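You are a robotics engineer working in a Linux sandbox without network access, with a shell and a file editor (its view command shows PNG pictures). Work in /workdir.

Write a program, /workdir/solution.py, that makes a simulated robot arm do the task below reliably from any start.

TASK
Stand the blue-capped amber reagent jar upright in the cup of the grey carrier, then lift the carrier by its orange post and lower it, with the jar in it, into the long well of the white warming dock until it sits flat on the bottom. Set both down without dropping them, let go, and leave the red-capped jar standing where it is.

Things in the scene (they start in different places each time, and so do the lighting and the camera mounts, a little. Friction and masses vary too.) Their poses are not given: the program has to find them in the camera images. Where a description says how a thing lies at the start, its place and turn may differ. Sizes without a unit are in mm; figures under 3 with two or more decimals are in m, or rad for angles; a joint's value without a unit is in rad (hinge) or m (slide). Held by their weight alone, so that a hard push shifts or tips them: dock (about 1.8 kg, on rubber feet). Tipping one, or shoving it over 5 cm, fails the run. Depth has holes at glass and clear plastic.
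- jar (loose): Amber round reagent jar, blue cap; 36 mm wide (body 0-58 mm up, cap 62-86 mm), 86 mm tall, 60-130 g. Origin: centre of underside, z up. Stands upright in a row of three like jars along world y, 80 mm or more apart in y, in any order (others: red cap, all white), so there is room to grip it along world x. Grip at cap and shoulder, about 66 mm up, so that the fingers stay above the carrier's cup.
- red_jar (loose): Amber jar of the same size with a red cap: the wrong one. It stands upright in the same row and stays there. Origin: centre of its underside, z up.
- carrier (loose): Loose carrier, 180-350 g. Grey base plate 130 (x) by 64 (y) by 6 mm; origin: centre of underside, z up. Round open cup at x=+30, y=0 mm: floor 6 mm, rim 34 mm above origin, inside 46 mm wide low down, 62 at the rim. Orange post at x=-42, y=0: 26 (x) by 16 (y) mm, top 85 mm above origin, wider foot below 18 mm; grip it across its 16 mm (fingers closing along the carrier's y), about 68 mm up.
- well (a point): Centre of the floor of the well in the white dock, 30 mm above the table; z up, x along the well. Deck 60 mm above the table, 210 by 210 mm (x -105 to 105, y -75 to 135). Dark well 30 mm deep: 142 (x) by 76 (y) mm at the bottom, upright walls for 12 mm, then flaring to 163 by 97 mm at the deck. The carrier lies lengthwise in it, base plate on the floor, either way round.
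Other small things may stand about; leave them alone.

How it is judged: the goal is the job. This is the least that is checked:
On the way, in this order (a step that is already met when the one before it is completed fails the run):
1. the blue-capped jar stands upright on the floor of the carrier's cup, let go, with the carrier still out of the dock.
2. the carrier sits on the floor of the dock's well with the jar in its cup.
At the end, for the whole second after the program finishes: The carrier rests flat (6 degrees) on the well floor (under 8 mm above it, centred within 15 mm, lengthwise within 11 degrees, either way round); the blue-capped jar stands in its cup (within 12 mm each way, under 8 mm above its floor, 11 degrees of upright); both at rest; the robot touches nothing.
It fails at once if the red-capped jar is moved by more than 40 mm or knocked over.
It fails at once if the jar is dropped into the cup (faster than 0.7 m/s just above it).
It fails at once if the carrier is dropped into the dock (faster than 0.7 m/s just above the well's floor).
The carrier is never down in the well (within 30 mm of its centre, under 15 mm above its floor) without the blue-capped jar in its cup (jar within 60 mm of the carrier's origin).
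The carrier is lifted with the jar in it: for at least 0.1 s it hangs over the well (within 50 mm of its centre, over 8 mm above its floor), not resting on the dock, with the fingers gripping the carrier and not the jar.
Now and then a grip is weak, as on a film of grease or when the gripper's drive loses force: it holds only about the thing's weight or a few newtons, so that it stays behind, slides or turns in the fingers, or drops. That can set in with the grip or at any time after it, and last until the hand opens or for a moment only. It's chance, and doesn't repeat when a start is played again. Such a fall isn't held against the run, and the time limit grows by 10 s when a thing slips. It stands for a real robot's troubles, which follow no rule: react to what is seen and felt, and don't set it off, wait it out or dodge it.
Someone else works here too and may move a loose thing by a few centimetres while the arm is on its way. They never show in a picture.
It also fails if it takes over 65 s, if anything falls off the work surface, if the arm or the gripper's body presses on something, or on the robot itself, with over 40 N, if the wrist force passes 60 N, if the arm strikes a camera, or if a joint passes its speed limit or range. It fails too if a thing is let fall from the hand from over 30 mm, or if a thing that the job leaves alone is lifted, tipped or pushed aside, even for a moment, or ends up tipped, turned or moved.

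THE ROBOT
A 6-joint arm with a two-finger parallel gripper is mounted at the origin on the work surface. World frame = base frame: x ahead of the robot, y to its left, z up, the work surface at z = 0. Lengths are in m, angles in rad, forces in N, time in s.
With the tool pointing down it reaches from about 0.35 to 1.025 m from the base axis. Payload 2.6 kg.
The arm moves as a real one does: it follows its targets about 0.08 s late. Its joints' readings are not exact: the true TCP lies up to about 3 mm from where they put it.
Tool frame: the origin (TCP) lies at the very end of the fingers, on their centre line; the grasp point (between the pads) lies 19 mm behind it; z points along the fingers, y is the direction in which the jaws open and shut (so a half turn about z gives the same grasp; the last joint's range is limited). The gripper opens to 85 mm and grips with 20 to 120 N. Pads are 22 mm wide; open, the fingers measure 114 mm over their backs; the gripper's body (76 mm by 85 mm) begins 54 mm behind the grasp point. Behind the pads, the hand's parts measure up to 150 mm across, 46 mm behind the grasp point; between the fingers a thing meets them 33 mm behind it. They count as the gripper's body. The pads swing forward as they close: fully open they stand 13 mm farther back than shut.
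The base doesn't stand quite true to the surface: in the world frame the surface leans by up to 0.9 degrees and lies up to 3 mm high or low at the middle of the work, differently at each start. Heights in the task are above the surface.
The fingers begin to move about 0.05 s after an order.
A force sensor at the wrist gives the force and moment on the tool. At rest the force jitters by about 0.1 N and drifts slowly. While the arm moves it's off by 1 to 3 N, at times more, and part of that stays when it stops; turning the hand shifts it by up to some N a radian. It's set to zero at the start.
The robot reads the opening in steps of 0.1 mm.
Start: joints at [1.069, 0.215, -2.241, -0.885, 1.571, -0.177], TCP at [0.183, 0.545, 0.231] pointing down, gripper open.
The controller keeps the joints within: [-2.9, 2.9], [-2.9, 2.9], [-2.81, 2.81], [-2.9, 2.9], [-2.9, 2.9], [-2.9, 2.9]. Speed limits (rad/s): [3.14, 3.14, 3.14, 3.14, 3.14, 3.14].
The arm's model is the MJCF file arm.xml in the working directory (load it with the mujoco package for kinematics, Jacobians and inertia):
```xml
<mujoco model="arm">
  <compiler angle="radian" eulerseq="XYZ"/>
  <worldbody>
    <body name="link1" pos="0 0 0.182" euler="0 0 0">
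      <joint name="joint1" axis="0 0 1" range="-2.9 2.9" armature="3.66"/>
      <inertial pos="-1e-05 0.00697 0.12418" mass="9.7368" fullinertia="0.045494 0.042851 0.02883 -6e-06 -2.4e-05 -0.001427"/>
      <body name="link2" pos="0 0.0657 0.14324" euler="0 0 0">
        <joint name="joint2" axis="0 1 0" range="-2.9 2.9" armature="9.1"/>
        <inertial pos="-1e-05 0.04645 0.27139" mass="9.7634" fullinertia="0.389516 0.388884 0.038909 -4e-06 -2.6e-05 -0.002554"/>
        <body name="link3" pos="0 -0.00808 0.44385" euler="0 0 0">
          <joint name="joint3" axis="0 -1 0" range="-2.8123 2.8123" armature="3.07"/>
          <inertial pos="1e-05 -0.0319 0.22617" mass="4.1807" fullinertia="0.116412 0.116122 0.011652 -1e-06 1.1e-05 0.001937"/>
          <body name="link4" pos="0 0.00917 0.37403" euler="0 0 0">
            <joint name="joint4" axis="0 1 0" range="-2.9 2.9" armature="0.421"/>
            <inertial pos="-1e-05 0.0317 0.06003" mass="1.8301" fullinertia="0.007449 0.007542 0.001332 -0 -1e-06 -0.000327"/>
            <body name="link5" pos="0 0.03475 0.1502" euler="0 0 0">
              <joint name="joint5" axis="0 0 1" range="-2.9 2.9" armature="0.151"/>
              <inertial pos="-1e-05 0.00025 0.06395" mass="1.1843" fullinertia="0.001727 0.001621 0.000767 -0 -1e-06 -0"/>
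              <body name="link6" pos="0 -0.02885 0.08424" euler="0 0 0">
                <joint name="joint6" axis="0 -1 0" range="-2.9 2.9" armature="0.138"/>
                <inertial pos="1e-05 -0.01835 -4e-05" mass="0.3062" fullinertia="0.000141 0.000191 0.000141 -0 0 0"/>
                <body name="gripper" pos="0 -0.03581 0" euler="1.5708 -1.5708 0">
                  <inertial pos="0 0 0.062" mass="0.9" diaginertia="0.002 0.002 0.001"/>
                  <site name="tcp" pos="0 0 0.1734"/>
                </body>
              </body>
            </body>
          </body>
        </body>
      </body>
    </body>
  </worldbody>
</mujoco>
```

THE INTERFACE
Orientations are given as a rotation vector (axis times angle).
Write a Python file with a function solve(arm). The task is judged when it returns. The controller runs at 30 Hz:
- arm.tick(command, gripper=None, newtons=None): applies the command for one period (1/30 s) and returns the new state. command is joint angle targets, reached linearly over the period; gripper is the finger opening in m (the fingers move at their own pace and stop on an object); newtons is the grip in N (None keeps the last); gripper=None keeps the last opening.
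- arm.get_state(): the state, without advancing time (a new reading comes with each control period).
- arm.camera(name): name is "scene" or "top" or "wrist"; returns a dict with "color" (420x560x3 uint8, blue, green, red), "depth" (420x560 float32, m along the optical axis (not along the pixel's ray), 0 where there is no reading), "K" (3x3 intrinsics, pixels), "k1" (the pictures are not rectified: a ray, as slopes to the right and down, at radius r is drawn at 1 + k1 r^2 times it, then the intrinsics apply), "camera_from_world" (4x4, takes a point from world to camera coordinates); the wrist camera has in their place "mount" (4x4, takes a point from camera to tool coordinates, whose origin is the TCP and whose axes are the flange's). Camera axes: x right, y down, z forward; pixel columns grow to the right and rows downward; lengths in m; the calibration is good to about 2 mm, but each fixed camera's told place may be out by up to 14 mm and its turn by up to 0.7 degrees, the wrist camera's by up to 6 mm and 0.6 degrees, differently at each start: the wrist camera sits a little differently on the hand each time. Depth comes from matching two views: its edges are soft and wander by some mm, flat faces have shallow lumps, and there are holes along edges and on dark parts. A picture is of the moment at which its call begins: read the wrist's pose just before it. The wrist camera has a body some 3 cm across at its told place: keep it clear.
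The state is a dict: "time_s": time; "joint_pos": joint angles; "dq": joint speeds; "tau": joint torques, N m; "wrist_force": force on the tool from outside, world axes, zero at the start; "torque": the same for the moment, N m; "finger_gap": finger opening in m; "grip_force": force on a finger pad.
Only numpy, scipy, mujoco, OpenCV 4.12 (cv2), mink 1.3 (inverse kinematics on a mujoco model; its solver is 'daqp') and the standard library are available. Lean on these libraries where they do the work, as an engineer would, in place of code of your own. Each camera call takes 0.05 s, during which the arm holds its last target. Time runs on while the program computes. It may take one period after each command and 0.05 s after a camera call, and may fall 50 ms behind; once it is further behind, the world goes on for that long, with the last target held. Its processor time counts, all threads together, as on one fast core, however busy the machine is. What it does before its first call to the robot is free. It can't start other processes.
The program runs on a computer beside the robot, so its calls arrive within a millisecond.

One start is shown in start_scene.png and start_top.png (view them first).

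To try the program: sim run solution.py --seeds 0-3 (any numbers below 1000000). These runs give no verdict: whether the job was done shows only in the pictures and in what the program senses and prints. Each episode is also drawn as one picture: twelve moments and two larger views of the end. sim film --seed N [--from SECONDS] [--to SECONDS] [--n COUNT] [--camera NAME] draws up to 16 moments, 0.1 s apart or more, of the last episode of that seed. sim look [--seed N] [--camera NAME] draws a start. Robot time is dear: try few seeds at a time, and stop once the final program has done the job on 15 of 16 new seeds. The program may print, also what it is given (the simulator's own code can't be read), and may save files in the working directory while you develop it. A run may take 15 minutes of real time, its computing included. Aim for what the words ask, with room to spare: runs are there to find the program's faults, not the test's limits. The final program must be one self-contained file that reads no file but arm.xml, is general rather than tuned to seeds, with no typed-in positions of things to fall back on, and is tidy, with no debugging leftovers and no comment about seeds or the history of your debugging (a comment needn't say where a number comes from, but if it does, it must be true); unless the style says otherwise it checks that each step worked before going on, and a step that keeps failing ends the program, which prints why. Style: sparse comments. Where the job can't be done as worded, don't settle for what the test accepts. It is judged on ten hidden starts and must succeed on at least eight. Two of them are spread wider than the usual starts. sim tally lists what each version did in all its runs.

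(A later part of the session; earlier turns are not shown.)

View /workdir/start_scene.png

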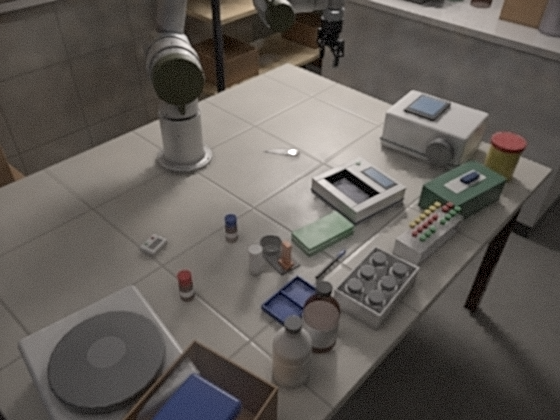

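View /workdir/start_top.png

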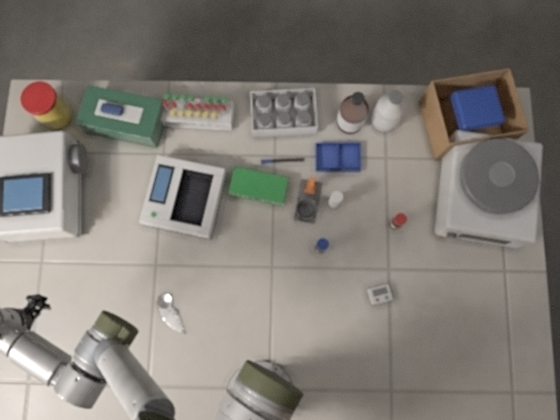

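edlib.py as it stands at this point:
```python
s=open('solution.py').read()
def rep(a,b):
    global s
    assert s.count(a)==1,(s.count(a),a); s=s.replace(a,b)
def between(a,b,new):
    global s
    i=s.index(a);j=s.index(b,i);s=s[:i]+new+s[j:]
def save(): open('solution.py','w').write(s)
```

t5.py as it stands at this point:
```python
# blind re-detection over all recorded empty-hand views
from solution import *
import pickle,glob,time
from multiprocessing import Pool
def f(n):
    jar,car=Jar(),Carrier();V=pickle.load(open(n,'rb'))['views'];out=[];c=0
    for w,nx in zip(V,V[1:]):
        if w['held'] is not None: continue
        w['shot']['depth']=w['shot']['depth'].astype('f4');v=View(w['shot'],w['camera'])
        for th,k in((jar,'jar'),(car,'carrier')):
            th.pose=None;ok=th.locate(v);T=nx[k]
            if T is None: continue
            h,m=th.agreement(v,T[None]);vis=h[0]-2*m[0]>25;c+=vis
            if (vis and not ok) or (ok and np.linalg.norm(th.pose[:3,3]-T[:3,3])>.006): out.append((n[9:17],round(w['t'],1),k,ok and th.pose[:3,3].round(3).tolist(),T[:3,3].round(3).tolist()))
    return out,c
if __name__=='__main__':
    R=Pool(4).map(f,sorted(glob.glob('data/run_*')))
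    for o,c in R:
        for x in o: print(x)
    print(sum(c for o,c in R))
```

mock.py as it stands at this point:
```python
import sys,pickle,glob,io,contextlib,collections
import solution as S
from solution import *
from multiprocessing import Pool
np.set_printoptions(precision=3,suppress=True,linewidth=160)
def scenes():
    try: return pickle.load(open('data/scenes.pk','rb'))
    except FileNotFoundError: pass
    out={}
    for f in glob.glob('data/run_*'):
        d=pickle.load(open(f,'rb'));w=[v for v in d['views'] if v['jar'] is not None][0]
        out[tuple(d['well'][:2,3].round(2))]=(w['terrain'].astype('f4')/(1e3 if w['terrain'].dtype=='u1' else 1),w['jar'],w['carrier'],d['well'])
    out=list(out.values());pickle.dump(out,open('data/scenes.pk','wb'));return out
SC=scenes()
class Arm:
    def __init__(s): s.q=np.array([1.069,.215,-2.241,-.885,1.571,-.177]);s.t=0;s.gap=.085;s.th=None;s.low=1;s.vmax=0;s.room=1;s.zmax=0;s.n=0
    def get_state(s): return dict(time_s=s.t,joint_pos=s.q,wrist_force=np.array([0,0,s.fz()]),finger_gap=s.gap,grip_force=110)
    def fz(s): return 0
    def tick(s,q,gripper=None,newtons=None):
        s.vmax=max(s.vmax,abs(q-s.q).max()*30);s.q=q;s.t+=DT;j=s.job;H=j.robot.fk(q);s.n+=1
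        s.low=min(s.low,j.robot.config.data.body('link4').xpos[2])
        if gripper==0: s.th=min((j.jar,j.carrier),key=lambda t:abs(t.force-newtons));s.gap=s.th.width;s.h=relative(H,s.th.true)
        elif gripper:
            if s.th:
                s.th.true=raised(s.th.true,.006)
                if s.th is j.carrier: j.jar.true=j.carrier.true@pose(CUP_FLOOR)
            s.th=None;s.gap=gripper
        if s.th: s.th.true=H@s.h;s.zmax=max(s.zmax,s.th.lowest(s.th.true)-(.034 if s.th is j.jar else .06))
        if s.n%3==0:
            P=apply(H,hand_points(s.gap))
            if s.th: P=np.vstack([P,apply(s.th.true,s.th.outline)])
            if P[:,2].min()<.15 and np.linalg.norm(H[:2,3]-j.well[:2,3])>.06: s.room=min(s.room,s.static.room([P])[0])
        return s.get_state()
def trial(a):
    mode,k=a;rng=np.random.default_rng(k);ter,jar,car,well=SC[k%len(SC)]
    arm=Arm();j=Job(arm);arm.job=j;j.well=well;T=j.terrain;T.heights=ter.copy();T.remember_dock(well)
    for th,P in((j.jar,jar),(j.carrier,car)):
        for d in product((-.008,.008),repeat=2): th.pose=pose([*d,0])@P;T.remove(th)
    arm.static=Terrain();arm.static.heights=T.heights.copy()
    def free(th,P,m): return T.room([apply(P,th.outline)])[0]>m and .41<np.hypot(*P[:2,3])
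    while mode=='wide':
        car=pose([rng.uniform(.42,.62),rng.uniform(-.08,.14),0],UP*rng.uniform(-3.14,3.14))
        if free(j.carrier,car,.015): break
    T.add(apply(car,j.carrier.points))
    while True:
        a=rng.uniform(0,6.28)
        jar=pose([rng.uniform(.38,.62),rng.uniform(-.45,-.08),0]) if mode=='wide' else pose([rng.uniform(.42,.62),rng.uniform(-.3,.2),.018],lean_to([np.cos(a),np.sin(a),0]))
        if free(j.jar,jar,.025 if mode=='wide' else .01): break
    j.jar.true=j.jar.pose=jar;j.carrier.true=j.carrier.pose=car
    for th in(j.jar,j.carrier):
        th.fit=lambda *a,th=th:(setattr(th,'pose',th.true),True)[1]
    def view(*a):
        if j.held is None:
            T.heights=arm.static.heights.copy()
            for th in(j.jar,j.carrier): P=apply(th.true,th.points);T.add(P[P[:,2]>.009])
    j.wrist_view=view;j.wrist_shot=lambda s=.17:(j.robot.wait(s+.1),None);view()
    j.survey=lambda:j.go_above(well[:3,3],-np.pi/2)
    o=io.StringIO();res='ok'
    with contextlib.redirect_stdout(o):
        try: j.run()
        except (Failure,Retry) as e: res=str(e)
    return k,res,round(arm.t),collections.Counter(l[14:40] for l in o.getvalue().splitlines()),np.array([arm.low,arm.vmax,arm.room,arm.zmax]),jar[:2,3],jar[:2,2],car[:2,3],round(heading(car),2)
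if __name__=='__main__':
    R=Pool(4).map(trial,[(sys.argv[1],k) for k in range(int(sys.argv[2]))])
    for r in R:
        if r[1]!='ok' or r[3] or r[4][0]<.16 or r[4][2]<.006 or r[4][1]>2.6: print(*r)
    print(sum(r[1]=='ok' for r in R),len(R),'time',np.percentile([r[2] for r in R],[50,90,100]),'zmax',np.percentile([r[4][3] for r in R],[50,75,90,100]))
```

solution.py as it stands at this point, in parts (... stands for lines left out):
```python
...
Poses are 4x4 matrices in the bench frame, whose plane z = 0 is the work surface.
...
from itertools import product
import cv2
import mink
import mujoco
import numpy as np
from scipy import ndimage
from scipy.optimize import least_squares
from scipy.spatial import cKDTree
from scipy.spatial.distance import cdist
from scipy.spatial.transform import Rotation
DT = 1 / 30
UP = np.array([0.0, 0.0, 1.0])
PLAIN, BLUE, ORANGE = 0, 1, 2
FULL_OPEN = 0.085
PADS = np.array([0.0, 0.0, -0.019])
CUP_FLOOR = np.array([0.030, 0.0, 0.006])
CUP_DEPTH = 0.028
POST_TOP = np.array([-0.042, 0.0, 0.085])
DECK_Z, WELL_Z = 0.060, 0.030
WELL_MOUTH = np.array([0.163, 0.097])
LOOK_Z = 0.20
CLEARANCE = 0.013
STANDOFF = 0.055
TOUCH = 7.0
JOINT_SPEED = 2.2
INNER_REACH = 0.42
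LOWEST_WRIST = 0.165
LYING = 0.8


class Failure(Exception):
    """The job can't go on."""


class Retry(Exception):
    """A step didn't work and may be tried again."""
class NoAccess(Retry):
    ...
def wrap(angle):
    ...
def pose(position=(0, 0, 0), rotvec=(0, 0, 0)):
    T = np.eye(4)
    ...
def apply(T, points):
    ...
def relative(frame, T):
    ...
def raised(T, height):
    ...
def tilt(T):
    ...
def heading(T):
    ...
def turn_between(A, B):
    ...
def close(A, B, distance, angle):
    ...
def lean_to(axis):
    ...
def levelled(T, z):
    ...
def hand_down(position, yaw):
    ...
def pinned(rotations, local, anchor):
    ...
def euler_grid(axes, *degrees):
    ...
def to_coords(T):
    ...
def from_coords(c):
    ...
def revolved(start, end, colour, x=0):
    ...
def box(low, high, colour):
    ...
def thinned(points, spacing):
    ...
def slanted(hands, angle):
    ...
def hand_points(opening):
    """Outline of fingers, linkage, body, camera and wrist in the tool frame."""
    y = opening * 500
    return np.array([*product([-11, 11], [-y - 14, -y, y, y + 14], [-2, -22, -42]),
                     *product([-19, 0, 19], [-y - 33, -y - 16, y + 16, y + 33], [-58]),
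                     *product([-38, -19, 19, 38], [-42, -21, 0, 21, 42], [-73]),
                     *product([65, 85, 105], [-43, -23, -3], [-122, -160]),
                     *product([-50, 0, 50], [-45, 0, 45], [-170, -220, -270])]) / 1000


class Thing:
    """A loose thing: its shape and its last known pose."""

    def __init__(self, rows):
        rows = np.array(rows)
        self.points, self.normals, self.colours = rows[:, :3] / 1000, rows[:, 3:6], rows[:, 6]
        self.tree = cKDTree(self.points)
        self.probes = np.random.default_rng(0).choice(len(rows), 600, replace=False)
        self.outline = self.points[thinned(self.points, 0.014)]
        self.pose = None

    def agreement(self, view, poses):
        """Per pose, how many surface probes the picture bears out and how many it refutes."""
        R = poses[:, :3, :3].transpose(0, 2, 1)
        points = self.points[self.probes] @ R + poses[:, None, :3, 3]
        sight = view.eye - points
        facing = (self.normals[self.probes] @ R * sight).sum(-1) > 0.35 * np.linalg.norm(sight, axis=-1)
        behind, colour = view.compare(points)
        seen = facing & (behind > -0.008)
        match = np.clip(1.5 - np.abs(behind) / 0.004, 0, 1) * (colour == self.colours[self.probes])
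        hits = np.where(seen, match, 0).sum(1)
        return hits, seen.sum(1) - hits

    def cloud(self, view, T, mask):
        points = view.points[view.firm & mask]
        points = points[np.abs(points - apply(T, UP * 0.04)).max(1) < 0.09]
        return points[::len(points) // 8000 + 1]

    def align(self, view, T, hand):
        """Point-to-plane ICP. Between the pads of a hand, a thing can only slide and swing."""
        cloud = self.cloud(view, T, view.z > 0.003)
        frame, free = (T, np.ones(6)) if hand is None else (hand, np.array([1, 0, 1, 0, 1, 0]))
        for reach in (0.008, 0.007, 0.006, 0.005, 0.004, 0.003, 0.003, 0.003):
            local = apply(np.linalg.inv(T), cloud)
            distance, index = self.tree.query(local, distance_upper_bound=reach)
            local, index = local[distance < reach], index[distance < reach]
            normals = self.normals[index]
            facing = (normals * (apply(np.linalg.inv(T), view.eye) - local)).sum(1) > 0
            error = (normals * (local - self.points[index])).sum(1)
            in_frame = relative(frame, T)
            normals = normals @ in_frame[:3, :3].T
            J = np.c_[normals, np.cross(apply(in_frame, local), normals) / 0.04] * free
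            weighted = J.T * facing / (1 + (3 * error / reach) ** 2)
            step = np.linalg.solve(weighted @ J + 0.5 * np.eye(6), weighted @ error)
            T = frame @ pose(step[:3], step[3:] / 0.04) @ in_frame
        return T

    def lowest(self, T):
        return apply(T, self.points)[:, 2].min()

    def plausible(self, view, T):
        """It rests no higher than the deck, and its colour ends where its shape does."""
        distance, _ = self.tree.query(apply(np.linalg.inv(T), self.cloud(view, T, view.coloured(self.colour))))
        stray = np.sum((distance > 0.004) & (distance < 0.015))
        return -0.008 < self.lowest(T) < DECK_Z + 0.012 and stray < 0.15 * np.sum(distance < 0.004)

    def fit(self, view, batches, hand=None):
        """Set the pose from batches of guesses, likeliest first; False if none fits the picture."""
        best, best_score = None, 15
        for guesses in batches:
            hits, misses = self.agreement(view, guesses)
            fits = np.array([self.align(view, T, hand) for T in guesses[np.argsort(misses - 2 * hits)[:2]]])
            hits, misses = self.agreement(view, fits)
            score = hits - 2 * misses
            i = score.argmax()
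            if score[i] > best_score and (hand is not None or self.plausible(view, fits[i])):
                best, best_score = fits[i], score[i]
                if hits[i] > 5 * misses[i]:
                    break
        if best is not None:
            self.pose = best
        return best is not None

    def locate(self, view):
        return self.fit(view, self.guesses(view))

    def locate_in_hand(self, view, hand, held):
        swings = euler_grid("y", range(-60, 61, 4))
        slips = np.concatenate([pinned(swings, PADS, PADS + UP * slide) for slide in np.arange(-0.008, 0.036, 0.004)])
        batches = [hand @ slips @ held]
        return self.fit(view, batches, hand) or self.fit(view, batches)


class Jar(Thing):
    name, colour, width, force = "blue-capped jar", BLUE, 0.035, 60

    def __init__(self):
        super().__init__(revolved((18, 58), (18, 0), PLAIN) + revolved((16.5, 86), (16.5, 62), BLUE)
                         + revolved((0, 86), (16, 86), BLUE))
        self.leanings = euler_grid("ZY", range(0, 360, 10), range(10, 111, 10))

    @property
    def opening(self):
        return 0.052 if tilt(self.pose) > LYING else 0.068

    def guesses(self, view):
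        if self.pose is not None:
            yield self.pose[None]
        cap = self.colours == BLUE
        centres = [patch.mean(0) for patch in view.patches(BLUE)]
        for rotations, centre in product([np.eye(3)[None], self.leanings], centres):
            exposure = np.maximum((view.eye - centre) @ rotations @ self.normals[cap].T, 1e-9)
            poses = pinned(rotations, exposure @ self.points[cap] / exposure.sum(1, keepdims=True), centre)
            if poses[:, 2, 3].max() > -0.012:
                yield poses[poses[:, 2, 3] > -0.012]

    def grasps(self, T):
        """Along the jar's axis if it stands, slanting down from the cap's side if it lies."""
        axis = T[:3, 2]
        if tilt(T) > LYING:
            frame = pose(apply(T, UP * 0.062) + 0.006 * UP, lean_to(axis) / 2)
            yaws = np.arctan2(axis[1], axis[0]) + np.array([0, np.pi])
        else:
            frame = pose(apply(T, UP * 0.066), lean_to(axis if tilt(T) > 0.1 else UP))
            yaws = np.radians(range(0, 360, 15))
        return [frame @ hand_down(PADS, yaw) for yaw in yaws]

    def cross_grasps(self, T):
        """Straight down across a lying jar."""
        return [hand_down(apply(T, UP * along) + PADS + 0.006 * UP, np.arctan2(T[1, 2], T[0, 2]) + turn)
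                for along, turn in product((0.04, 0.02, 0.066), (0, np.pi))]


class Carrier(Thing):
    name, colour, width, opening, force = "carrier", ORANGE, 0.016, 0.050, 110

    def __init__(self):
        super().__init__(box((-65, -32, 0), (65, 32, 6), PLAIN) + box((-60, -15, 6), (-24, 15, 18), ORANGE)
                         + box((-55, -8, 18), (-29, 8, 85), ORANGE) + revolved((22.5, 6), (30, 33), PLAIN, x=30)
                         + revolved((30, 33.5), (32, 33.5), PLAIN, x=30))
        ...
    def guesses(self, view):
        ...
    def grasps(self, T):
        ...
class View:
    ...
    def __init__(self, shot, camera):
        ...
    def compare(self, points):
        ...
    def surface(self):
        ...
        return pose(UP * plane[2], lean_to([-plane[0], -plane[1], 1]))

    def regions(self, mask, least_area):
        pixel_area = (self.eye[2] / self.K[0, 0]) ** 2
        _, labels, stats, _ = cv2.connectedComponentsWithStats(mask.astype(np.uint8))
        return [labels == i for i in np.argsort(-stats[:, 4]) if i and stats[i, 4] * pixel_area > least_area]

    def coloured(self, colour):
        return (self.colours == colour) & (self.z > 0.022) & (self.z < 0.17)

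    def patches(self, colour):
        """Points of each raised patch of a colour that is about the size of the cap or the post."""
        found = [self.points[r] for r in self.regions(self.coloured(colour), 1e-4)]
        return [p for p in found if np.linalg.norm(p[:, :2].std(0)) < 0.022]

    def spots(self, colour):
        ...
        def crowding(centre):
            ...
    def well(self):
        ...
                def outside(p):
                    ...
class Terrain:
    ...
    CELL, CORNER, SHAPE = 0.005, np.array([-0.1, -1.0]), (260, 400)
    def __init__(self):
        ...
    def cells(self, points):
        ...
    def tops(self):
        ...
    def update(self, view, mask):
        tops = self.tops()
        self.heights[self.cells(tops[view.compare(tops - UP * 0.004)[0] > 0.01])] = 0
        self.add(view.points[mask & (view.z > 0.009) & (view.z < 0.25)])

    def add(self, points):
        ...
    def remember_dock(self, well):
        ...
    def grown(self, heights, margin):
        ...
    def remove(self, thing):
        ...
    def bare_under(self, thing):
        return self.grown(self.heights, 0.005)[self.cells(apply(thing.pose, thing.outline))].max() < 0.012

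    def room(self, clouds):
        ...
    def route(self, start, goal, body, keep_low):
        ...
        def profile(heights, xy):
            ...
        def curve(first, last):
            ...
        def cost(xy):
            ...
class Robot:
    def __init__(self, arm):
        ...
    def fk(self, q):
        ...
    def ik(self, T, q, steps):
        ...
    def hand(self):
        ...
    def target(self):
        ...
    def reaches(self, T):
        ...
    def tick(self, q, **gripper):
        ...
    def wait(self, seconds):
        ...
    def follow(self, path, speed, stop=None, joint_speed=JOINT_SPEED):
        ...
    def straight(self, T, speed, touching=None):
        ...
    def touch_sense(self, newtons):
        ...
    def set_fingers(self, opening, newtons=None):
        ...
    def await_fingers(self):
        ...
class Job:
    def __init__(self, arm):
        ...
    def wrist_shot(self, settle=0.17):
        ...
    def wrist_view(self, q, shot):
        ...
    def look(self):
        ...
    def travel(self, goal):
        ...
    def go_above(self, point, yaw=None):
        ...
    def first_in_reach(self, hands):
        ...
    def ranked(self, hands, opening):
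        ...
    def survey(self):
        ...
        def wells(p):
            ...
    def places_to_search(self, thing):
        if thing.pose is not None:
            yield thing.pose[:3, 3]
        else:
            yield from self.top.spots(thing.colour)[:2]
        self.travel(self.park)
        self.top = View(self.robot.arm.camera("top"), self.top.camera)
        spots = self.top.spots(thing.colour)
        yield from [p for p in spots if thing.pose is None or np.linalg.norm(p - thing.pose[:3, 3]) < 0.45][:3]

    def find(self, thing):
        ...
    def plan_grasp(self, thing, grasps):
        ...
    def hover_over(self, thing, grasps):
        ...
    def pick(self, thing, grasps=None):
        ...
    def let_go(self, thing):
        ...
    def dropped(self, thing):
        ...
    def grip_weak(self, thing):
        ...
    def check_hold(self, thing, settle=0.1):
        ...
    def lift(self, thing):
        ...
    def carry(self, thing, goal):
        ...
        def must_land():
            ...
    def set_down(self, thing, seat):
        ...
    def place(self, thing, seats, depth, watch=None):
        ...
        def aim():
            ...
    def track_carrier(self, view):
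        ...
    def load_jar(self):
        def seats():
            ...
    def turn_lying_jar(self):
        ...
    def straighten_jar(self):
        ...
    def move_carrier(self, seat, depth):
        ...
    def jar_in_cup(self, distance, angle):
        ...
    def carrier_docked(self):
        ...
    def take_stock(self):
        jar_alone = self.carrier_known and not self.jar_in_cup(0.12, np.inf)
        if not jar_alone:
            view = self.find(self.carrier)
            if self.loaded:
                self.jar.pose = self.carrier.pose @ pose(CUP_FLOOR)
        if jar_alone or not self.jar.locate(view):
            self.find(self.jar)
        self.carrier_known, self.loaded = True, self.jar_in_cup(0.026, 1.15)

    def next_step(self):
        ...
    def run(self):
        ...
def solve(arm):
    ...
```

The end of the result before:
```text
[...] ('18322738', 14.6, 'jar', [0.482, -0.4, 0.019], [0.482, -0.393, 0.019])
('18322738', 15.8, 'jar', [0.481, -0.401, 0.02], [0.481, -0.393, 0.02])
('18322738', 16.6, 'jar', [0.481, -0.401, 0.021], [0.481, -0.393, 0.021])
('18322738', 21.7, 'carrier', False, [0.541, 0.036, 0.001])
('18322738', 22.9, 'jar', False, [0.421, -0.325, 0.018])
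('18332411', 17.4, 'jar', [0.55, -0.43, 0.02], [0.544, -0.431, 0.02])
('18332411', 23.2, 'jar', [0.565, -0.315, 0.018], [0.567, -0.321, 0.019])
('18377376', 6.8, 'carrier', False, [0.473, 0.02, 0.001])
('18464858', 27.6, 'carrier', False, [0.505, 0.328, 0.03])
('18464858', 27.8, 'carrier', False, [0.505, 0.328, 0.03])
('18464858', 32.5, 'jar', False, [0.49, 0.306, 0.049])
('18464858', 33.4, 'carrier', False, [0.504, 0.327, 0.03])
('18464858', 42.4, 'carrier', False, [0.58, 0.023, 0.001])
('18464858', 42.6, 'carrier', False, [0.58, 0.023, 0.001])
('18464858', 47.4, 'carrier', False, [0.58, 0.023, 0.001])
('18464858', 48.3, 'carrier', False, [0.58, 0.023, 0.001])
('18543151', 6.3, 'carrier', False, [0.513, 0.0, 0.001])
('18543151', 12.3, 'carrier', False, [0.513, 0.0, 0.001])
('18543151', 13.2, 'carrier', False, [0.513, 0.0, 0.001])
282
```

```bash
cd /workdir; export OMP_NUM_THREADS=1; cat > ed7.py <<'E'
from edlib import *
rep("""        self.tree = cKDTree(self.points)
""","""        self.tree, self.coloured_tree = cKDTree(self.points), cKDTree(self.points[self.colours != PLAIN])
""")
rep("""        distance, _ = self.tree.query(apply(np.linalg.inv(T), self.cloud(view, T, view.coloured(self.colour))))
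""","""        coloured = self.cloud(view, T, (view.colours == self.colour) & (view.z > 0.008))
        distance, _ = self.coloured_tree.query(apply(np.linalg.inv(T), coloured))
""")
rep("""    def coloured(self, colour):
        return (self.colours == colour) & (self.z > 0.022) & (self.z < 0.17)

""","")
rep("""        found = [self.points[r] for r in self.regions(self.coloured(colour), 1e-4)]
""","""        mask = (self.colours == colour) & (self.z > 0.022) & (self.z < 0.17)
        found = [self.points[region] for region in self.regions(mask, 1e-4)]
""")
rep("if jar_alone or not self.jar.locate(view):","if jar_alone or self.jar.pose is None or not self.jar.locate(view):")
rep("""        yield from [p for p in spots if thing.pose is None or np.linalg.norm(p - thing.pose[:3, 3]) < 0.45][:3]
""","""        if thing.pose is not None:
            spots.sort(key=lambda spot: np.linalg.norm(spot - thing.pose[:3, 3]))
        yield from spots[:3]
""")
save()
E
python ed7.py; sed -i "s/T\[:3,3\].round(3).tolist()))/T[:3,3].round(3).tolist(),ok and (np.ravel(th.agreement(v,th.pose[None])).round().tolist(),round(float(tilt(th.pose)),2))))/; s/>.006)/>.012)/" t5.py; python t5.py | grep -v "'carrier', False\|17101280"
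```

```text
('17650142', 22.8, 'jar', [0.544, -0.293, 0.022], [0.442, -0.405, 0.02], ([53.0, 6.0], 1.56))
('17650142', 29.8, 'jar', False, [0.489, -0.276, 0.02], False)
('17650142', 35.5, 'jar', False, [0.492, -0.278, 0.02], False)
('17650142', 46.7, 'jar', False, [0.498, -0.283, 0.02], False)
('18316219', 16.8, 'jar', [0.54, -0.289, 0.022], [0.438, -0.401, 0.02], ([52.0, 7.0], 1.57))
('18322738', 22.9, 'jar', False, [0.421, -0.325, 0.018], False)
('18464858', 32.5, 'jar', False, [0.49, 0.306, 0.049], False)
282
```

```bash
cd /workdir; export OMP_NUM_THREADS=1; cat > ed8.py <<'E'
from edlib import *
rep("for region in self.regions(mask, 1e-4)]","for region in self.regions(mask, 1e-4) if region[2:-2, 2:-2].sum() == region.sum()]")
rep("Points of each raised patch of a colour that is about the size of the cap or the post.","Points of each raised patch of a colour that is wholly in view and as small as cap or post.")
save()
E
python ed8.py; python t5.py | grep -v "'carrier', False\|17101280"; sed -n '/^def _hook(P, what/,$p' dev_s9.py > hook9.py; (cat solution.py harness.py; echo; cat hook9.py) > dev_s9.py;  sim run dev_s9.py --seeds 9 | awk '/^seed/{p=1} /printed/{p=0} /STAGED/{p=1} p||/Trying|Gave/'; sed -n '/^# Motion/,$p' solution.py
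```

```text
('16881406', 5.5, 'jar', False, [0.402, -0.156, 0.0], False)
('17650142', 22.8, 'jar', [0.544, -0.293, 0.022], [0.442, -0.405, 0.02], ([53.0, 6.0], 1.56))
('17650142', 29.8, 'jar', False, [0.489, -0.276, 0.02], False)
('17650142', 35.5, 'jar', False, [0.492, -0.278, 0.02], False)
('17650142', 46.7, 'jar', False, [0.498, -0.283, 0.02], False)
('18316219', 16.8, 'jar', [0.54, -0.289, 0.022], [0.438, -0.401, 0.02], ([52.0, 7.0], 1.57))
('18322738', 22.9, 'jar', False, [0.421, -0.325, 0.018], False)
('18464858', 32.5, 'jar', False, [0.49, 0.306, 0.049], False)
('18543151', 5.1, 'jar', False, [0.504, -0.114, 0.001], False)
282
seed 9: ran (34.73 s, 0.83 s of it while the program computed)
  peaks (forces smoothed over 0.04 s; joint_speed as a share of its limit): {'wrist_N': 9.16, 'joint_speed': 0.7}; upsets: ['jar was moved 22 mm at 7.3 s']
    STAGED loss 22.575
     23.3 fit carr False False
     23.3 fit carr [505.3 321.2  50.2] [-169.2    4.4    4. ] [96. 11.]
          held [-40.5  -3.6 -70.8] [179.6   4.6   3.7] gap 13.1 grip 106
     25.3 let go [503.4 325.8  30.7] [-168.7   -0.2    0. ]
     26.0 fit carr [503.6 326.6  30.1] [-168.7   -0.1   -0.1] [120.  14.]
     26.0 fit blue False False
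     26.7 fit blue [487.7 306.5  48.8] [128.6  53.3  -4.7] [122.  28.]
     28.0 fit blue [488.1 306.4  48.8] [128.8  53.3  -5. ] [140.   7.]
     28.9 fit blue [488.  306.4  48.9] [128.5  53.   -5.4] [115.  11.]
     32.1 let go [475.3 321.   37.2] [45.2 -0.3 -0.1]
     33.4 fit carr [504.6 324.2  30.1] [-169.1   -0.2    0.2] [106.  11.]
     33.4 fit blue [475.4 318.2  35.9] [-170.5   -0.4    0.1] [51.  3.]
    Done: the jar stands in the carrier and the carrier sits in the dock.
    END car/well [ 0.2 -1.4  0.1] [179.7  -0.2   0.2] jar/car [29.9  0.4  5.6] [-1.4 -0.1 -0.1]
    /workdir/data/run_18865128.pkl
seed 9 drawn, picture: /workdir/pics/film_25_9.png
1 run
# Motion

class Robot:
    def __init__(self, arm):
        self.config = mink.Configuration(mujoco.MjModel.from_xml_path("arm.xml"))
        self.task = mink.FrameTask("tcp", "site", position_cost=1.0, orientation_cost=0.04)
        self.limits = [mink.ConfigurationLimit(self.config.model, min_distance_from_limits=0.025)]
        self.bench = np.eye(4)
        self.arm = arm
        self.state = arm.get_state()
        self.command = np.array(self.state["joint_pos"])
        self.opening = FULL_OPEN

    def fk(self, q):
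        self.config.update(q)
        return relative(self.bench, self.config.get_transform_frame_to_world("tcp", "site").as_matrix())

    def ik(self, T, q, steps):
        self.config.update(q)
        self.task.set_target(mink.SE3.from_matrix(self.bench @ T))
        for _ in range(steps):
            change = mink.solve_ik(self.config, [self.task], 1.0, "daqp", damping=1e-6, limits=self.limits)
            self.config.integrate_inplace(change, 1.0)
        return self.config.q

    def hand(self):
        return self.fk(self.state["joint_pos"])

    def target(self):
        return self.fk(self.command)

    def reaches(self, T):
        """Whether the hand can come down to a pose, with the forearm well clear of the bench."""
        q = self.command
        for c in np.linspace(to_coords(self.target()), to_coords(raised(T, 0.15)), 8)[1:]:
            q = self.ik(from_coords(c), q, 2)
        for above in (raised(T, height) for height in (0.15, 0.1, 0.05, 0)):
            q = self.ik(above, q, 3)
            if not close(self.fk(q), above, 0.001, 0.005) or abs(q[5]) > 2.8:
                return False
        return min(self.config.data.body(name).xpos[2] for name in ("link4", "link5")) > LOWEST_WRIST

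    def tick(self, q, **gripper):
        self.command = q
        self.state = self.arm.tick(q, **gripper)

    def wait(self, seconds):
        for _ in range(round(seconds / DT)):
            self.tick(self.command)

    def follow(self, path, speed, stop=None, joint_speed=JOINT_SPEED):
        """Run smoothly along a path of hand coordinates; True if stop() cut it short."""
        path = np.vstack([path[0]] + [np.linspace(a, b, 2 + int(np.linalg.norm((b - a) * [1, 1, 1, .1, .1, .1]) / 0.02))[1:]
                                      for a, b in zip(path, path[1:])])
        joints = [self.command]
        for T in map(from_coords, path[1:]):
            joints.append(self.ik(T, joints[-1], 2))
            if not close(self.fk(joints[-1]), T, 0.004, 0.3):
                raise Retry("the way leads out of the arm's reach")
        joints = np.array(joints)
        spans = np.maximum(np.linalg.norm(np.diff(path[:, :3], axis=0), axis=1) / speed,
                           np.abs(np.diff(joints, axis=0)).max(1) / joint_speed)
        times = np.r_[0, np.cumsum(spans + 1e-6)]
        half = int(np.clip(speed * 30, 2, min(7, 3 + times[-1] * 15)))
        ticks = np.arange(1 - half, times[-1] / DT + half + 1) * DT
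        window = np.hanning(2 * half + 3)[1:-1]
        plan = np.column_stack([np.interp(ticks, times, q) for q in joints.T])
        for q in ndimage.convolve1d(plan, window / window.sum(), axis=0, mode="nearest"):
            self.tick(q)
            if stop and stop():
                return True
        return False

    def straight(self, T, speed, touching=None):
        """Move in a line; True if a touch ended the move, the arm then holding where it is."""
        touched = self.follow(np.array([to_coords(self.target()), to_coords(T)]), speed, touching)
        if touched:
            self.tick(np.array(self.state["joint_pos"]))
        return touched

    def touch_sense(self, newtons):
        rest = self.state["wrist_force"][2]
        return lambda: self.state["wrist_force"][2] - rest > newtons

    def set_fingers(self, opening, newtons=None):
        self.opening = opening
        self.tick(self.command, gripper=opening, newtons=newtons)

    def await_fingers(self):
        gaps = []
        while len(gaps) < 6 or (np.ptp(gaps[-4:]) > 0.00025 and len(gaps) < 60):
            self.tick(self.command)
            gaps.append(self.state["finger_gap"])
        return gaps[-1]


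# The job

class Job:
    def __init__(self, arm):
        self.jar, self.carrier, self.terrain = Jar(), Carrier(), Terrain()
        self.robot = Robot(arm)
        self.park = self.robot.target()
        self.mount_fix = np.eye(4)
        self.top = self.well = self.held = self.loading_place = None
        self.carrier_known = self.loaded = False

    def wrist_shot(self, settle=0.17):
        self.robot.wait(settle)
        self.robot.state = self.robot.arm.get_state()
        return self.robot.state["joint_pos"], self.robot.arm.camera("wrist")

    def wrist_view(self, q, shot):
        hand = self.robot.fk(q)
        view = View(shot, hand @ self.mount_fix @ shot["mount"])
        if self.held is None:
            x, y, z = cv2.split(cv2.transform(view.points, np.linalg.inv(hand)[:3]))
            fingers = (view.depth > 0) & (np.abs(x) < 0.045) & (np.abs(y) < 0.09) & (z < 0.003)
            self.terrain.update(view, view.firm & ~ndimage.maximum_filter(fingers, 15))
        return view

    def look(self):
        return self.wrist_view(*self.wrist_shot())

    def travel(self, goal):
        robot = self.robot
        path = self.terrain.route(robot.target(), goal, hand_points(robot.opening), keep_low=False)
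        robot.follow(path, 0.45)

    def go_above(self, point, yaw=None):
        yaw = heading(self.robot.target()) if yaw is None else yaw
        x, y = point[:2] * max(1, (INNER_REACH + 0.01) / np.hypot(*point[:2]))
        stations = (hand_down([x, y, LOOK_Z], yaw + turn) @ pose([-0.02, 0, 0]) for turn in (0, 0.6, -0.6, np.pi))
        self.travel(self.first_in_reach(stations))

    def first_in_reach(self, hands):
        for hand in hands:
            if self.robot.reaches(hand):
                return hand
        raise NoAccess("the hand has no room or no reach where it is needed")

    def ranked(self, hands, opening):
        """Hand poses that are clear of obstacles, those with more room and less turning first."""
        room = self.terrain.room([apply(T, hand_points(opening)) for T in hands])
        turn = np.abs([to_coords(T)[3] for T in hands] - to_coords(self.robot.target())[3])
        order = np.argsort(0.003 * turn - np.minimum(room, 0.03), kind="stable")
        return [hands[i] for i in order if room[i] > 0.004]

    def survey(self):
        """Find the well and calibrate the cameras on it, from two opposite wrist views."""
        for _ in range(3):
            top_shot = self.robot.arm.camera("top")
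            camera = np.linalg.inv(top_shot["camera_from_world"])
            top = View(top_shot, relative(View(top_shot, camera).surface(), camera))
            rough = top.well()
            if rough is not None:
                break
        else:
            raise Failure("the top camera doesn't show the dock")
        shots, sights = [], []
        for yaw in (np.pi / 2, -np.pi / 2):
            for shift in (0.01, 0.04, -0.02):
                self.go_above(rough[:3, 3] - [0, shift * np.sin(yaw), 0], yaw)
                q, shot = self.wrist_shot()
                hand = self.robot.fk(q)
                camera = hand @ shot["mount"]
                surface = View(shot, camera).surface()
                well = View(shot, relative(surface, camera)).well()
                if well is not None:
                    break
            else:
                raise Failure("the wrist camera doesn't show the dock's well")
            shots.append((q, shot))
            sights.append((hand, relative(hand, surface @ well)))

        def wells(p):
            return [hand @ pose([*p[:2], 0], [*p[2:], 0]) @ seen for hand, seen in sights]
        fit = least_squares(lambda p: np.subtract(*wells(p))[:2, 2:].ravel(), np.zeros(4)).x
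        self.mount_fix = pose([*fit[:2], 0], [*fit[2:], 0])
        well = wells(fit)[1]
        normal = well[:3, 2]
        self.robot.bench = pose(normal * (normal @ well[:3, 3] - WELL_Z), lean_to(normal))
        self.well = relative(self.robot.bench, well)
        self.top = View(top_shot, pose(self.well[:3, 3] - rough[:3, 3]) @ top.camera)
        off_arm = ~ndimage.maximum_filter(self.top.z > 0.22, 15)
        self.terrain.update(self.top, off_arm)
        for q, shot in shots:
            self.wrist_view(q, shot)
        self.terrain.remember_dock(self.well)

    def places_to_search(self, thing):
        if thing.pose is not None:
            yield thing.pose[:3, 3]
        else:
            yield from self.top.spots(thing.colour)[:2]
        self.travel(self.park)
        self.top = View(self.robot.arm.camera("top"), self.top.camera)
        spots = self.top.spots(thing.colour)
        if thing.pose is not None:
            spots.sort(key=lambda spot: np.linalg.norm(spot - thing.pose[:3, 3]))
        yield from spots[:3]

    def find(self, thing):
        for place in self.places_to_search(thing):
            if 0.28 < np.hypot(*place[:2]) < 0.95:
                yaw = heading(self.robot.target())
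                for turn in (0, -1.2 * np.sign(yaw)):
                    self.go_above(place, yaw + turn)
                    view = self.look()
                    if thing.locate(view):
                        return view
        raise Retry(f"the {thing.name} is nowhere to be seen")

    def plan_grasp(self, thing, grasps):
        self.terrain.remove(thing)
        hands = grasps(thing.pose)
        return self.first_in_reach(T for choice in (hands, slanted(hands, 0.3))
                                   for T in self.ranked(choice, thing.opening))

    def hover_over(self, thing, grasps):
        """Go to just short of a grasp, following the thing if it is moved meanwhile."""
        grasp = self.plan_grasp(thing, grasps)
        for _ in range(4):
            self.travel(grasp @ pose(-UP * STANDOFF))
            if not thing.locate(self.look()):
                raise Retry(f"lost sight of the {thing.name}")
            aimed, grasp = grasp, self.plan_grasp(thing, grasps)
            if close(aimed, grasp, 0.005, 0.3):
                return grasp
        raise Retry(f"the {thing.name} keeps moving")

    def pick(self, thing, grasps=None):
        robot = self.robot
        robot.set_fingers(thing.opening, thing.force)
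        grasp = self.hover_over(thing, grasps or thing.grasps)
        held = relative(grasp, thing.pose)
        try:
            if robot.straight(grasp, 0.12, robot.touch_sense(TOUCH)):
                raise Retry(f"the fingers met something on the way to the {thing.name}")
            thing.locate(self.look())
            if not close(thing.pose @ np.linalg.inv(held), grasp, 0.007, np.inf):
                raise Retry(f"the {thing.name} moved")
            robot.set_fingers(0, thing.force)
            if abs(robot.await_fingers() - thing.width) > 0.005:
                raise Retry(f"the fingers missed the {thing.name}")
            if self.grip_weak(thing):
                raise Retry(f"the grip on the {thing.name} is weak")
        except Retry:
            self.let_go(thing)
            raise
        self.terrain.remove(thing)
        self.held = held

    def let_go(self, thing):
        robot = self.robot
        if robot.opening != thing.opening:
            robot.set_fingers(thing.opening)
            robot.await_fingers()
        self.held = None
        robot.straight(robot.target() @ pose(-UP * STANDOFF), 0.25)

    def dropped(self, thing):
        return self.robot.state["finger_gap"] < thing.width - 0.007

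    def grip_weak(self, thing):
        return self.robot.state["grip_force"] < 0.6 * thing.force

    def check_hold(self, thing, settle=0.1):
        """Measure how the thing sits in the fingers; returns the view and whether the hold is sound."""
        view = self.wrist_view(*self.wrist_shot(settle))
        hand, before = self.robot.hand(), self.held
        thing.pose = hand @ before
        if self.dropped(thing):
            self.let_go(thing)
            raise Retry(f"the {thing.name} slipped out of the fingers")
        seen = thing.locate_in_hand(view, hand, before)
        self.held = relative(hand, thing.pose)
        unmoved = close(np.linalg.inv(before), np.linalg.inv(self.held), 0.006, 0.08)
        return view, seen and unmoved and not self.grip_weak(thing)

    def lift(self, thing):
        """Raise the thing a little and see that it came along."""
        rest = thing.pose
        self.robot.straight(raised(self.robot.target(), CLEARANCE), 0.1)
        if not self.check_hold(thing)[1]:
            self.set_down(thing, rest)
            raise Retry(f"the {thing.name} slid in the fingers")

    def carry(self, thing, goal):
        """Keep low, checking the hold before any climb; a slip over bare bench ends the trip."""
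        robot, gap = self.robot, self.robot.state["finger_gap"]

        def must_land():
            thing.pose = robot.target() @ self.held
            slipping = abs(robot.state["finger_gap"] - gap) > 0.0007 or self.grip_weak(thing)
            return self.dropped(thing) or (slipping and self.terrain.bare_under(thing))
        body = np.vstack([hand_points(thing.width), apply(self.held, thing.outline)])
        path = self.terrain.route(robot.target(), goal, body, keep_low=True)
        climb = np.argmax(path[:, 2] > path[0, 2] + 0.02)
        for leg in ([path[:climb], path[climb - 1:]] if climb > 5 else [path]):
            stopped = robot.follow(leg, 0.18, must_land, joint_speed=1.4)
            view, sound = self.check_hold(thing, 0 if stopped else 0.1)
            if stopped or (not sound and self.terrain.bare_under(thing)):
                raise Retry(f"the {thing.name} was slipping")
            if not sound:
                break
        return view, sound

    def set_down(self, thing, seat):
        """Lower the thing until it is felt to rest, then let go."""
        robot, goal = self.robot, seat @ np.linalg.inv(self.held)
        if not robot.reaches(goal):
            goal = pinned(robot.target()[None, :3, :3], PADS, apply(goal, PADS))[0]
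        touching = robot.touch_sense(TOUCH)
        if robot.straight(raised(goal, 0.004), 0.08, touching):
            robot.wait(0.1)
        robot.straight(raised(goal, -0.006), 0.015, touching)
        thing.pose = robot.hand() @ self.held
        self.let_go(thing)

    def place(self, thing, seats, depth, watch=None):
        """Bring the held thing over one of seats(), which lie depth below a rim, and set it there."""
        def aim():
            hands = [seat @ np.linalg.inv(self.held) for seat in seats()]
            return self.first_in_reach(self.ranked(hands, thing.opening))
        try:
            goal = aim()
            for _ in range(5):
                view, sound = self.carry(thing, raised(goal, depth + CLEARANCE))
                if watch:
                    watch(view)
                hand, goal = self.robot.target(), aim()
                offset = np.hypot(*(apply(hand, PADS) - apply(goal, PADS))[:2])
                if (offset < 0.004 and turn_between(hand, goal) < 0.3) or (offset < 0.015 and not sound):
                    return self.set_down(thing, goal @ self.held)
            raise Retry(f"the {thing.name} can't be lined up with its place")
        except Retry:
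            if self.held is not None:
                upright = thing is self.carrier or tilt(thing.pose) < LYING
                self.set_down(thing, levelled(thing.pose, 0) if upright else raised(thing.pose, -thing.lowest(thing.pose)))
            raise

    def track_carrier(self, view):
        self.terrain.remove(self.carrier)
        if not self.carrier.locate(view):
            self.robot.straight(raised(self.robot.target(), 0.08), 0.18)
            if not self.carrier.locate(self.look()):
                raise Retry("lost sight of the carrier")
        self.terrain.add(apply(self.carrier.pose, self.carrier.points))

    def load_jar(self):
        def seats():
            cup = apply(self.carrier.pose, CUP_FLOOR)
            return [pose(cup, UP * yaw) for yaw in np.radians(range(0, 360, 15))]
        try:
            self.pick(self.jar)
        except NoAccess:
            if tilt(self.jar.pose) < LYING:
                raise
            return self.turn_lying_jar()
        self.lift(self.jar)
        self.place(self.jar, seats, CUP_DEPTH, self.track_carrier)

    def turn_lying_jar(self):
        """Lay a fallen jar on free bench with its cap away from the base, where it can be gripped to be stood up."""
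        jar = self.jar
        self.terrain.remove(jar)
        here, shifts = apply(jar.pose, UP * 0.04)[:2], np.arange(-0.18, 0.181, 0.03)
        places = [p for p in here + list(product(shifts, shifts)) if INNER_REACH < np.linalg.norm(p) < 0.65]
        beds = [pose([x, y, 0.018], lean_to([x, y, 0])) for x, y in places]
        outline = np.vstack([jar.outline, apply(relative(beds[0], jar.grasps(beds[0])[1]), hand_points(jar.opening))])
        room = self.terrain.room([apply(bed, outline[::3]) for bed in beds])
        bed = beds[np.argmax(np.minimum(room, 0.035) - 0.05 * np.linalg.norm(places - here, axis=1))]
        self.pick(jar, jar.cross_grasps)
        self.lift(jar)
        swing = np.arctan2(bed[1, 2], bed[0, 2]) - np.arctan2(jar.pose[1, 2], jar.pose[0, 2])
        seats = [pose(bed[:3, 3], UP * (swing + a)) @ pose(-jar.pose[:3, 3]) @ jar.pose for a in (0, 0.3, -0.3, 0.7, -0.7)]
        self.place(jar, lambda: seats, 0)

    def straighten_jar(self):
        """Stand up a jar that leans in the cup, without taking it out."""
        jar, robot = self.jar, self.robot
        self.pick(jar)
        seat = levelled(jar.pose, 0)
        seat[:3, 3] = apply(self.carrier.pose, CUP_FLOOR)
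        hands = [seat @ pose(rotvec=UP * turn) @ np.linalg.inv(self.held) for turn in np.linspace(-1.5, 1.5, 11)]
        try:
            goal = self.first_in_reach(self.ranked(hands, jar.opening))
            robot.straight(raised(robot.target(), 0.004), 0.05)
            robot.straight(raised(goal, 0.018), 0.05)
            self.set_down(jar, goal @ self.held)
        except Retry:
            self.let_go(jar)
            raise

    def move_carrier(self, seat, depth):
        self.carrier_known = False
        self.pick(self.carrier)
        self.lift(self.carrier)
        self.place(self.carrier, lambda: [seat, seat @ pose(rotvec=UP * np.pi)], depth)

    def jar_in_cup(self, distance, angle):
        T = relative(self.carrier.pose, self.jar.pose)
        return np.linalg.norm(T[:3, 3] - CUP_FLOOR) < distance and tilt(T) < angle

    def carrier_docked(self):
        T = relative(self.well, self.carrier.pose)
        return np.hypot(*T[:2, 3]) < 0.012 and abs(T[2, 3]) < 0.005 and tilt(T) < 0.06 and abs(T[1, 0]) < 0.15

    def take_stock(self):
        jar_alone = self.carrier_known and not self.jar_in_cup(0.12, np.inf)
        if not jar_alone:
            view = self.find(self.carrier)
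            if self.loaded:
                self.jar.pose = self.carrier.pose @ pose(CUP_FLOOR)
        if jar_alone or self.jar.pose is None or not self.jar.locate(view):
            self.find(self.jar)
        self.carrier_known, self.loaded = True, self.jar_in_cup(0.026, 1.15)

    def next_step(self):
        """Do the next thing needed; True when the job is done."""
        self.take_stock()
        flat = tilt(self.carrier.pose) < 0.1
        if not self.loaded:
            if flat and self.carrier.pose[2, 3] < 0.012:
                self.loading_place = self.carrier.pose
                self.load_jar()
            elif self.loading_place is None:
                raise Retry("the carrier doesn't stand on the bench")
            else:
                self.move_carrier(self.loading_place, 0)
        elif flat and not self.jar_in_cup(0.01, 0.12):
            self.straighten_jar()
        elif not self.carrier_docked():
            self.move_carrier(self.well, DECK_Z - WELL_Z)
        else:
            return True
        return False

    def run(self):
        self.survey()
        troubles = []
        for _ in range(14):
            try:
                if self.next_step():
                    return
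            except Retry as retry:
                troubles.append(str(retry))
                if troubles.count(troubles[-1]) == 5:
                    raise Failure(f"{retry}, five times over") from None
                print(f"Trying again: {retry}.")
        raise Failure("things keep ending up out of place")


def solve(arm):
    cv2.setNumThreads(1)
    try:
        Job(arm).run()
        print("Done: the jar stands in the carrier and the carrier sits in the dock.")
    except (Failure, Retry) as reason:
        print(f"Gave up: {reason}.")
```

```bash
cd /workdir; export OMP_NUM_THREADS=1; cat > ed9.py <<'E'
from edlib import *
rep("(self.z > 0.022)","(self.z > 0.026)")
rep("ORANGE, 0.016, 0.050, 110","ORANGE, 0.016, 0.044, 110")
rep("close(aimed, grasp, 0.005, 0.3)","close(aimed, grasp, 0.0035, 0.3)")
rep("[0] > 0.01])] = 0","[0] > 0.007])] = 0")
rep("mask & (view.z > 0.009) & (view.z < 0.25)","mask & (view.z > 0.006) & (view.z < 0.25)")
rep("self.terrain.update(self.top, off_arm)","self.terrain.update(self.top, off_arm & (self.top.z > 0.013))")
rep(".max() < 0.012",".max() < 0.008")
between("    def set_down(self","    def place(",'''    def lower(self, thing, goal):
        """Lower the hand until the thing is felt to rest; False if that is well short of the goal."""
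        robot = self.robot
        touching = robot.touch_sense(TOUCH)
        if robot.straight(raised(goal, 0.004), 0.08, touching):
            robot.wait(0.1)
        robot.straight(raised(goal, -0.006), 0.015, touching)
        thing.pose = robot.hand() @ self.held
        return robot.hand()[2, 3] < goal[2, 3] + 0.007

    def set_down(self, thing, seat):
        goal = seat @ np.linalg.inv(self.held)
        if not self.robot.reaches(goal):
            goal = pinned(self.robot.target()[None, :3, :3], PADS, apply(goal, PADS))[0]
        self.lower(thing, goal)
        self.let_go(thing)

''')
rep("""                if (offset < 0.004 and turn_between(hand, goal) < 0.3) or (offset < 0.015 and not sound):
                    return self.set_down(thing, goal @ self.held)
            raise Retry(f"the {thing.name} can't be lined up with its place")
""","""                lined_up = offset < 0.004 and turn_between(hand, goal) < 0.3 if sound else offset < 0.015
                if lined_up and (self.lower(thing, goal) or not sound):
                    return self.let_go(thing)
            raise Retry(f"the {thing.name} won't go into its place")
""")
rep("""                upright = thing is self.carrier or tilt(thing.pose) < LYING
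                self.set_down(thing, levelled(thing.pose, 0) if upright else raised(thing.pose, -thing.lowest(thing.pose)))
""","""                T = thing.pose
                lying = thing is self.jar and tilt(T) > LYING
                self.set_down(thing, raised(T, -thing.lowest(T)) if lying else levelled(T, 0))
""")
rep("""        try:
            self.pick(self.jar)
""","""
        def grasps(T):
            return slanted(self.jar.grasps(T), SLANT) if cramped and tilt(T) < LYING else self.jar.grasps(T)
        cramped = not self.robot.reaches(hand_down(apply(self.carrier.pose, CUP_FLOOR + 0.047 * UP), 0))
        try:
            self.pick(self.jar, grasps)
""")
rep("slanted(hands, 0.3)","slanted(hands, SLANT)")
rep("LYING = 0.8\n","LYING = 0.8\nSLANT = 0.3\n")
rep("""        path = np.vstack([path[0]] + [np.linspace(a, b, 2 + int(np.linalg.norm((b - a) * [1, 1, 1, .1, .1, .1]) / 0.02))[1:]
                                      for a, b in zip(path, path[1:])])
""","""        counts = np.linalg.norm(np.diff(path, axis=0) / np.repeat([0.02, 0.2], 3), axis=1).astype(int) + 2
        path = np.vstack([path[0]] + [np.linspace(a, b, n)[1:] for a, b, n in zip(path, path[1:], counts)])
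""")
rep("""        seats = [pose(bed[:3, 3], UP * (swing + a)) @ pose(-jar.pose[:3, 3]) @ jar.pose for a in (0, 0.3, -0.3, 0.7, -0.7)]
""","""        seats = [pose(bed[:3, 3], UP * (swing + turn)) @ pose(-jar.pose[:3, 3]) @ jar.pose
                 for turn in (0, 0.3, -0.3, 0.7, -0.7)]
""")
save()
E
python ed9.py; sed -i 's/and .41<np.hypot/and .37<np.hypot/; s/rng.uniform(.42,.62),rng.uniform(-.08,.14)/rng.uniform(.41,.62),rng.uniform(-.08,.14)/; s/rng.uniform(.38,.62),rng.uniform(-.45,-.08)/rng.uniform(.36,.62),rng.uniform(-.48,-.06)/' mock.py; python mock.py wide 200; python mock.py lying 40 | tail -1
for s in $(seq 200 223); do sim look --seed $s --camera top; done | awk '{print $2}' > looks.txt
python - <<'E'
import cv2,numpy as np
o=[]
for f in open('/workdir/looks.txt').read().split():
    im=cv2.imread(f);h,s,v=cv2.split(cv2.cvtColor(im,cv2.COLOR_BGR2HSV));k=(s>70)&(v>40)
    im[k&(h>102)&(h<128)]=(255,255,0);im[k&(h>5)&(h<20)]=(0,255,255);o.append(im[120:300,60:460])
cv2.imwrite('/workdir/m.png',np.vstack([np.hstack(o[i:i+4]) for i in range(0,24,4)]))
E
```

View /workdir/m.png

```text
9 ok 22 Counter() [0.285 2.2   0.005 0.017] [ 0.599 -0.469] [0. 0.] [ 0.593 -0.017] 0.65
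23 ok 23 Counter() [0.285 2.2   0.005 0.018] [ 0.553 -0.472] [0. 0.] [0.556 0.061] -2.33
200 200 time [22. 23. 24.] zmax [0.018 0.021 0.036 0.062]
37 40 time [23. 32. 70.] zmax [0.018 0.022 0.051 0.066]
```

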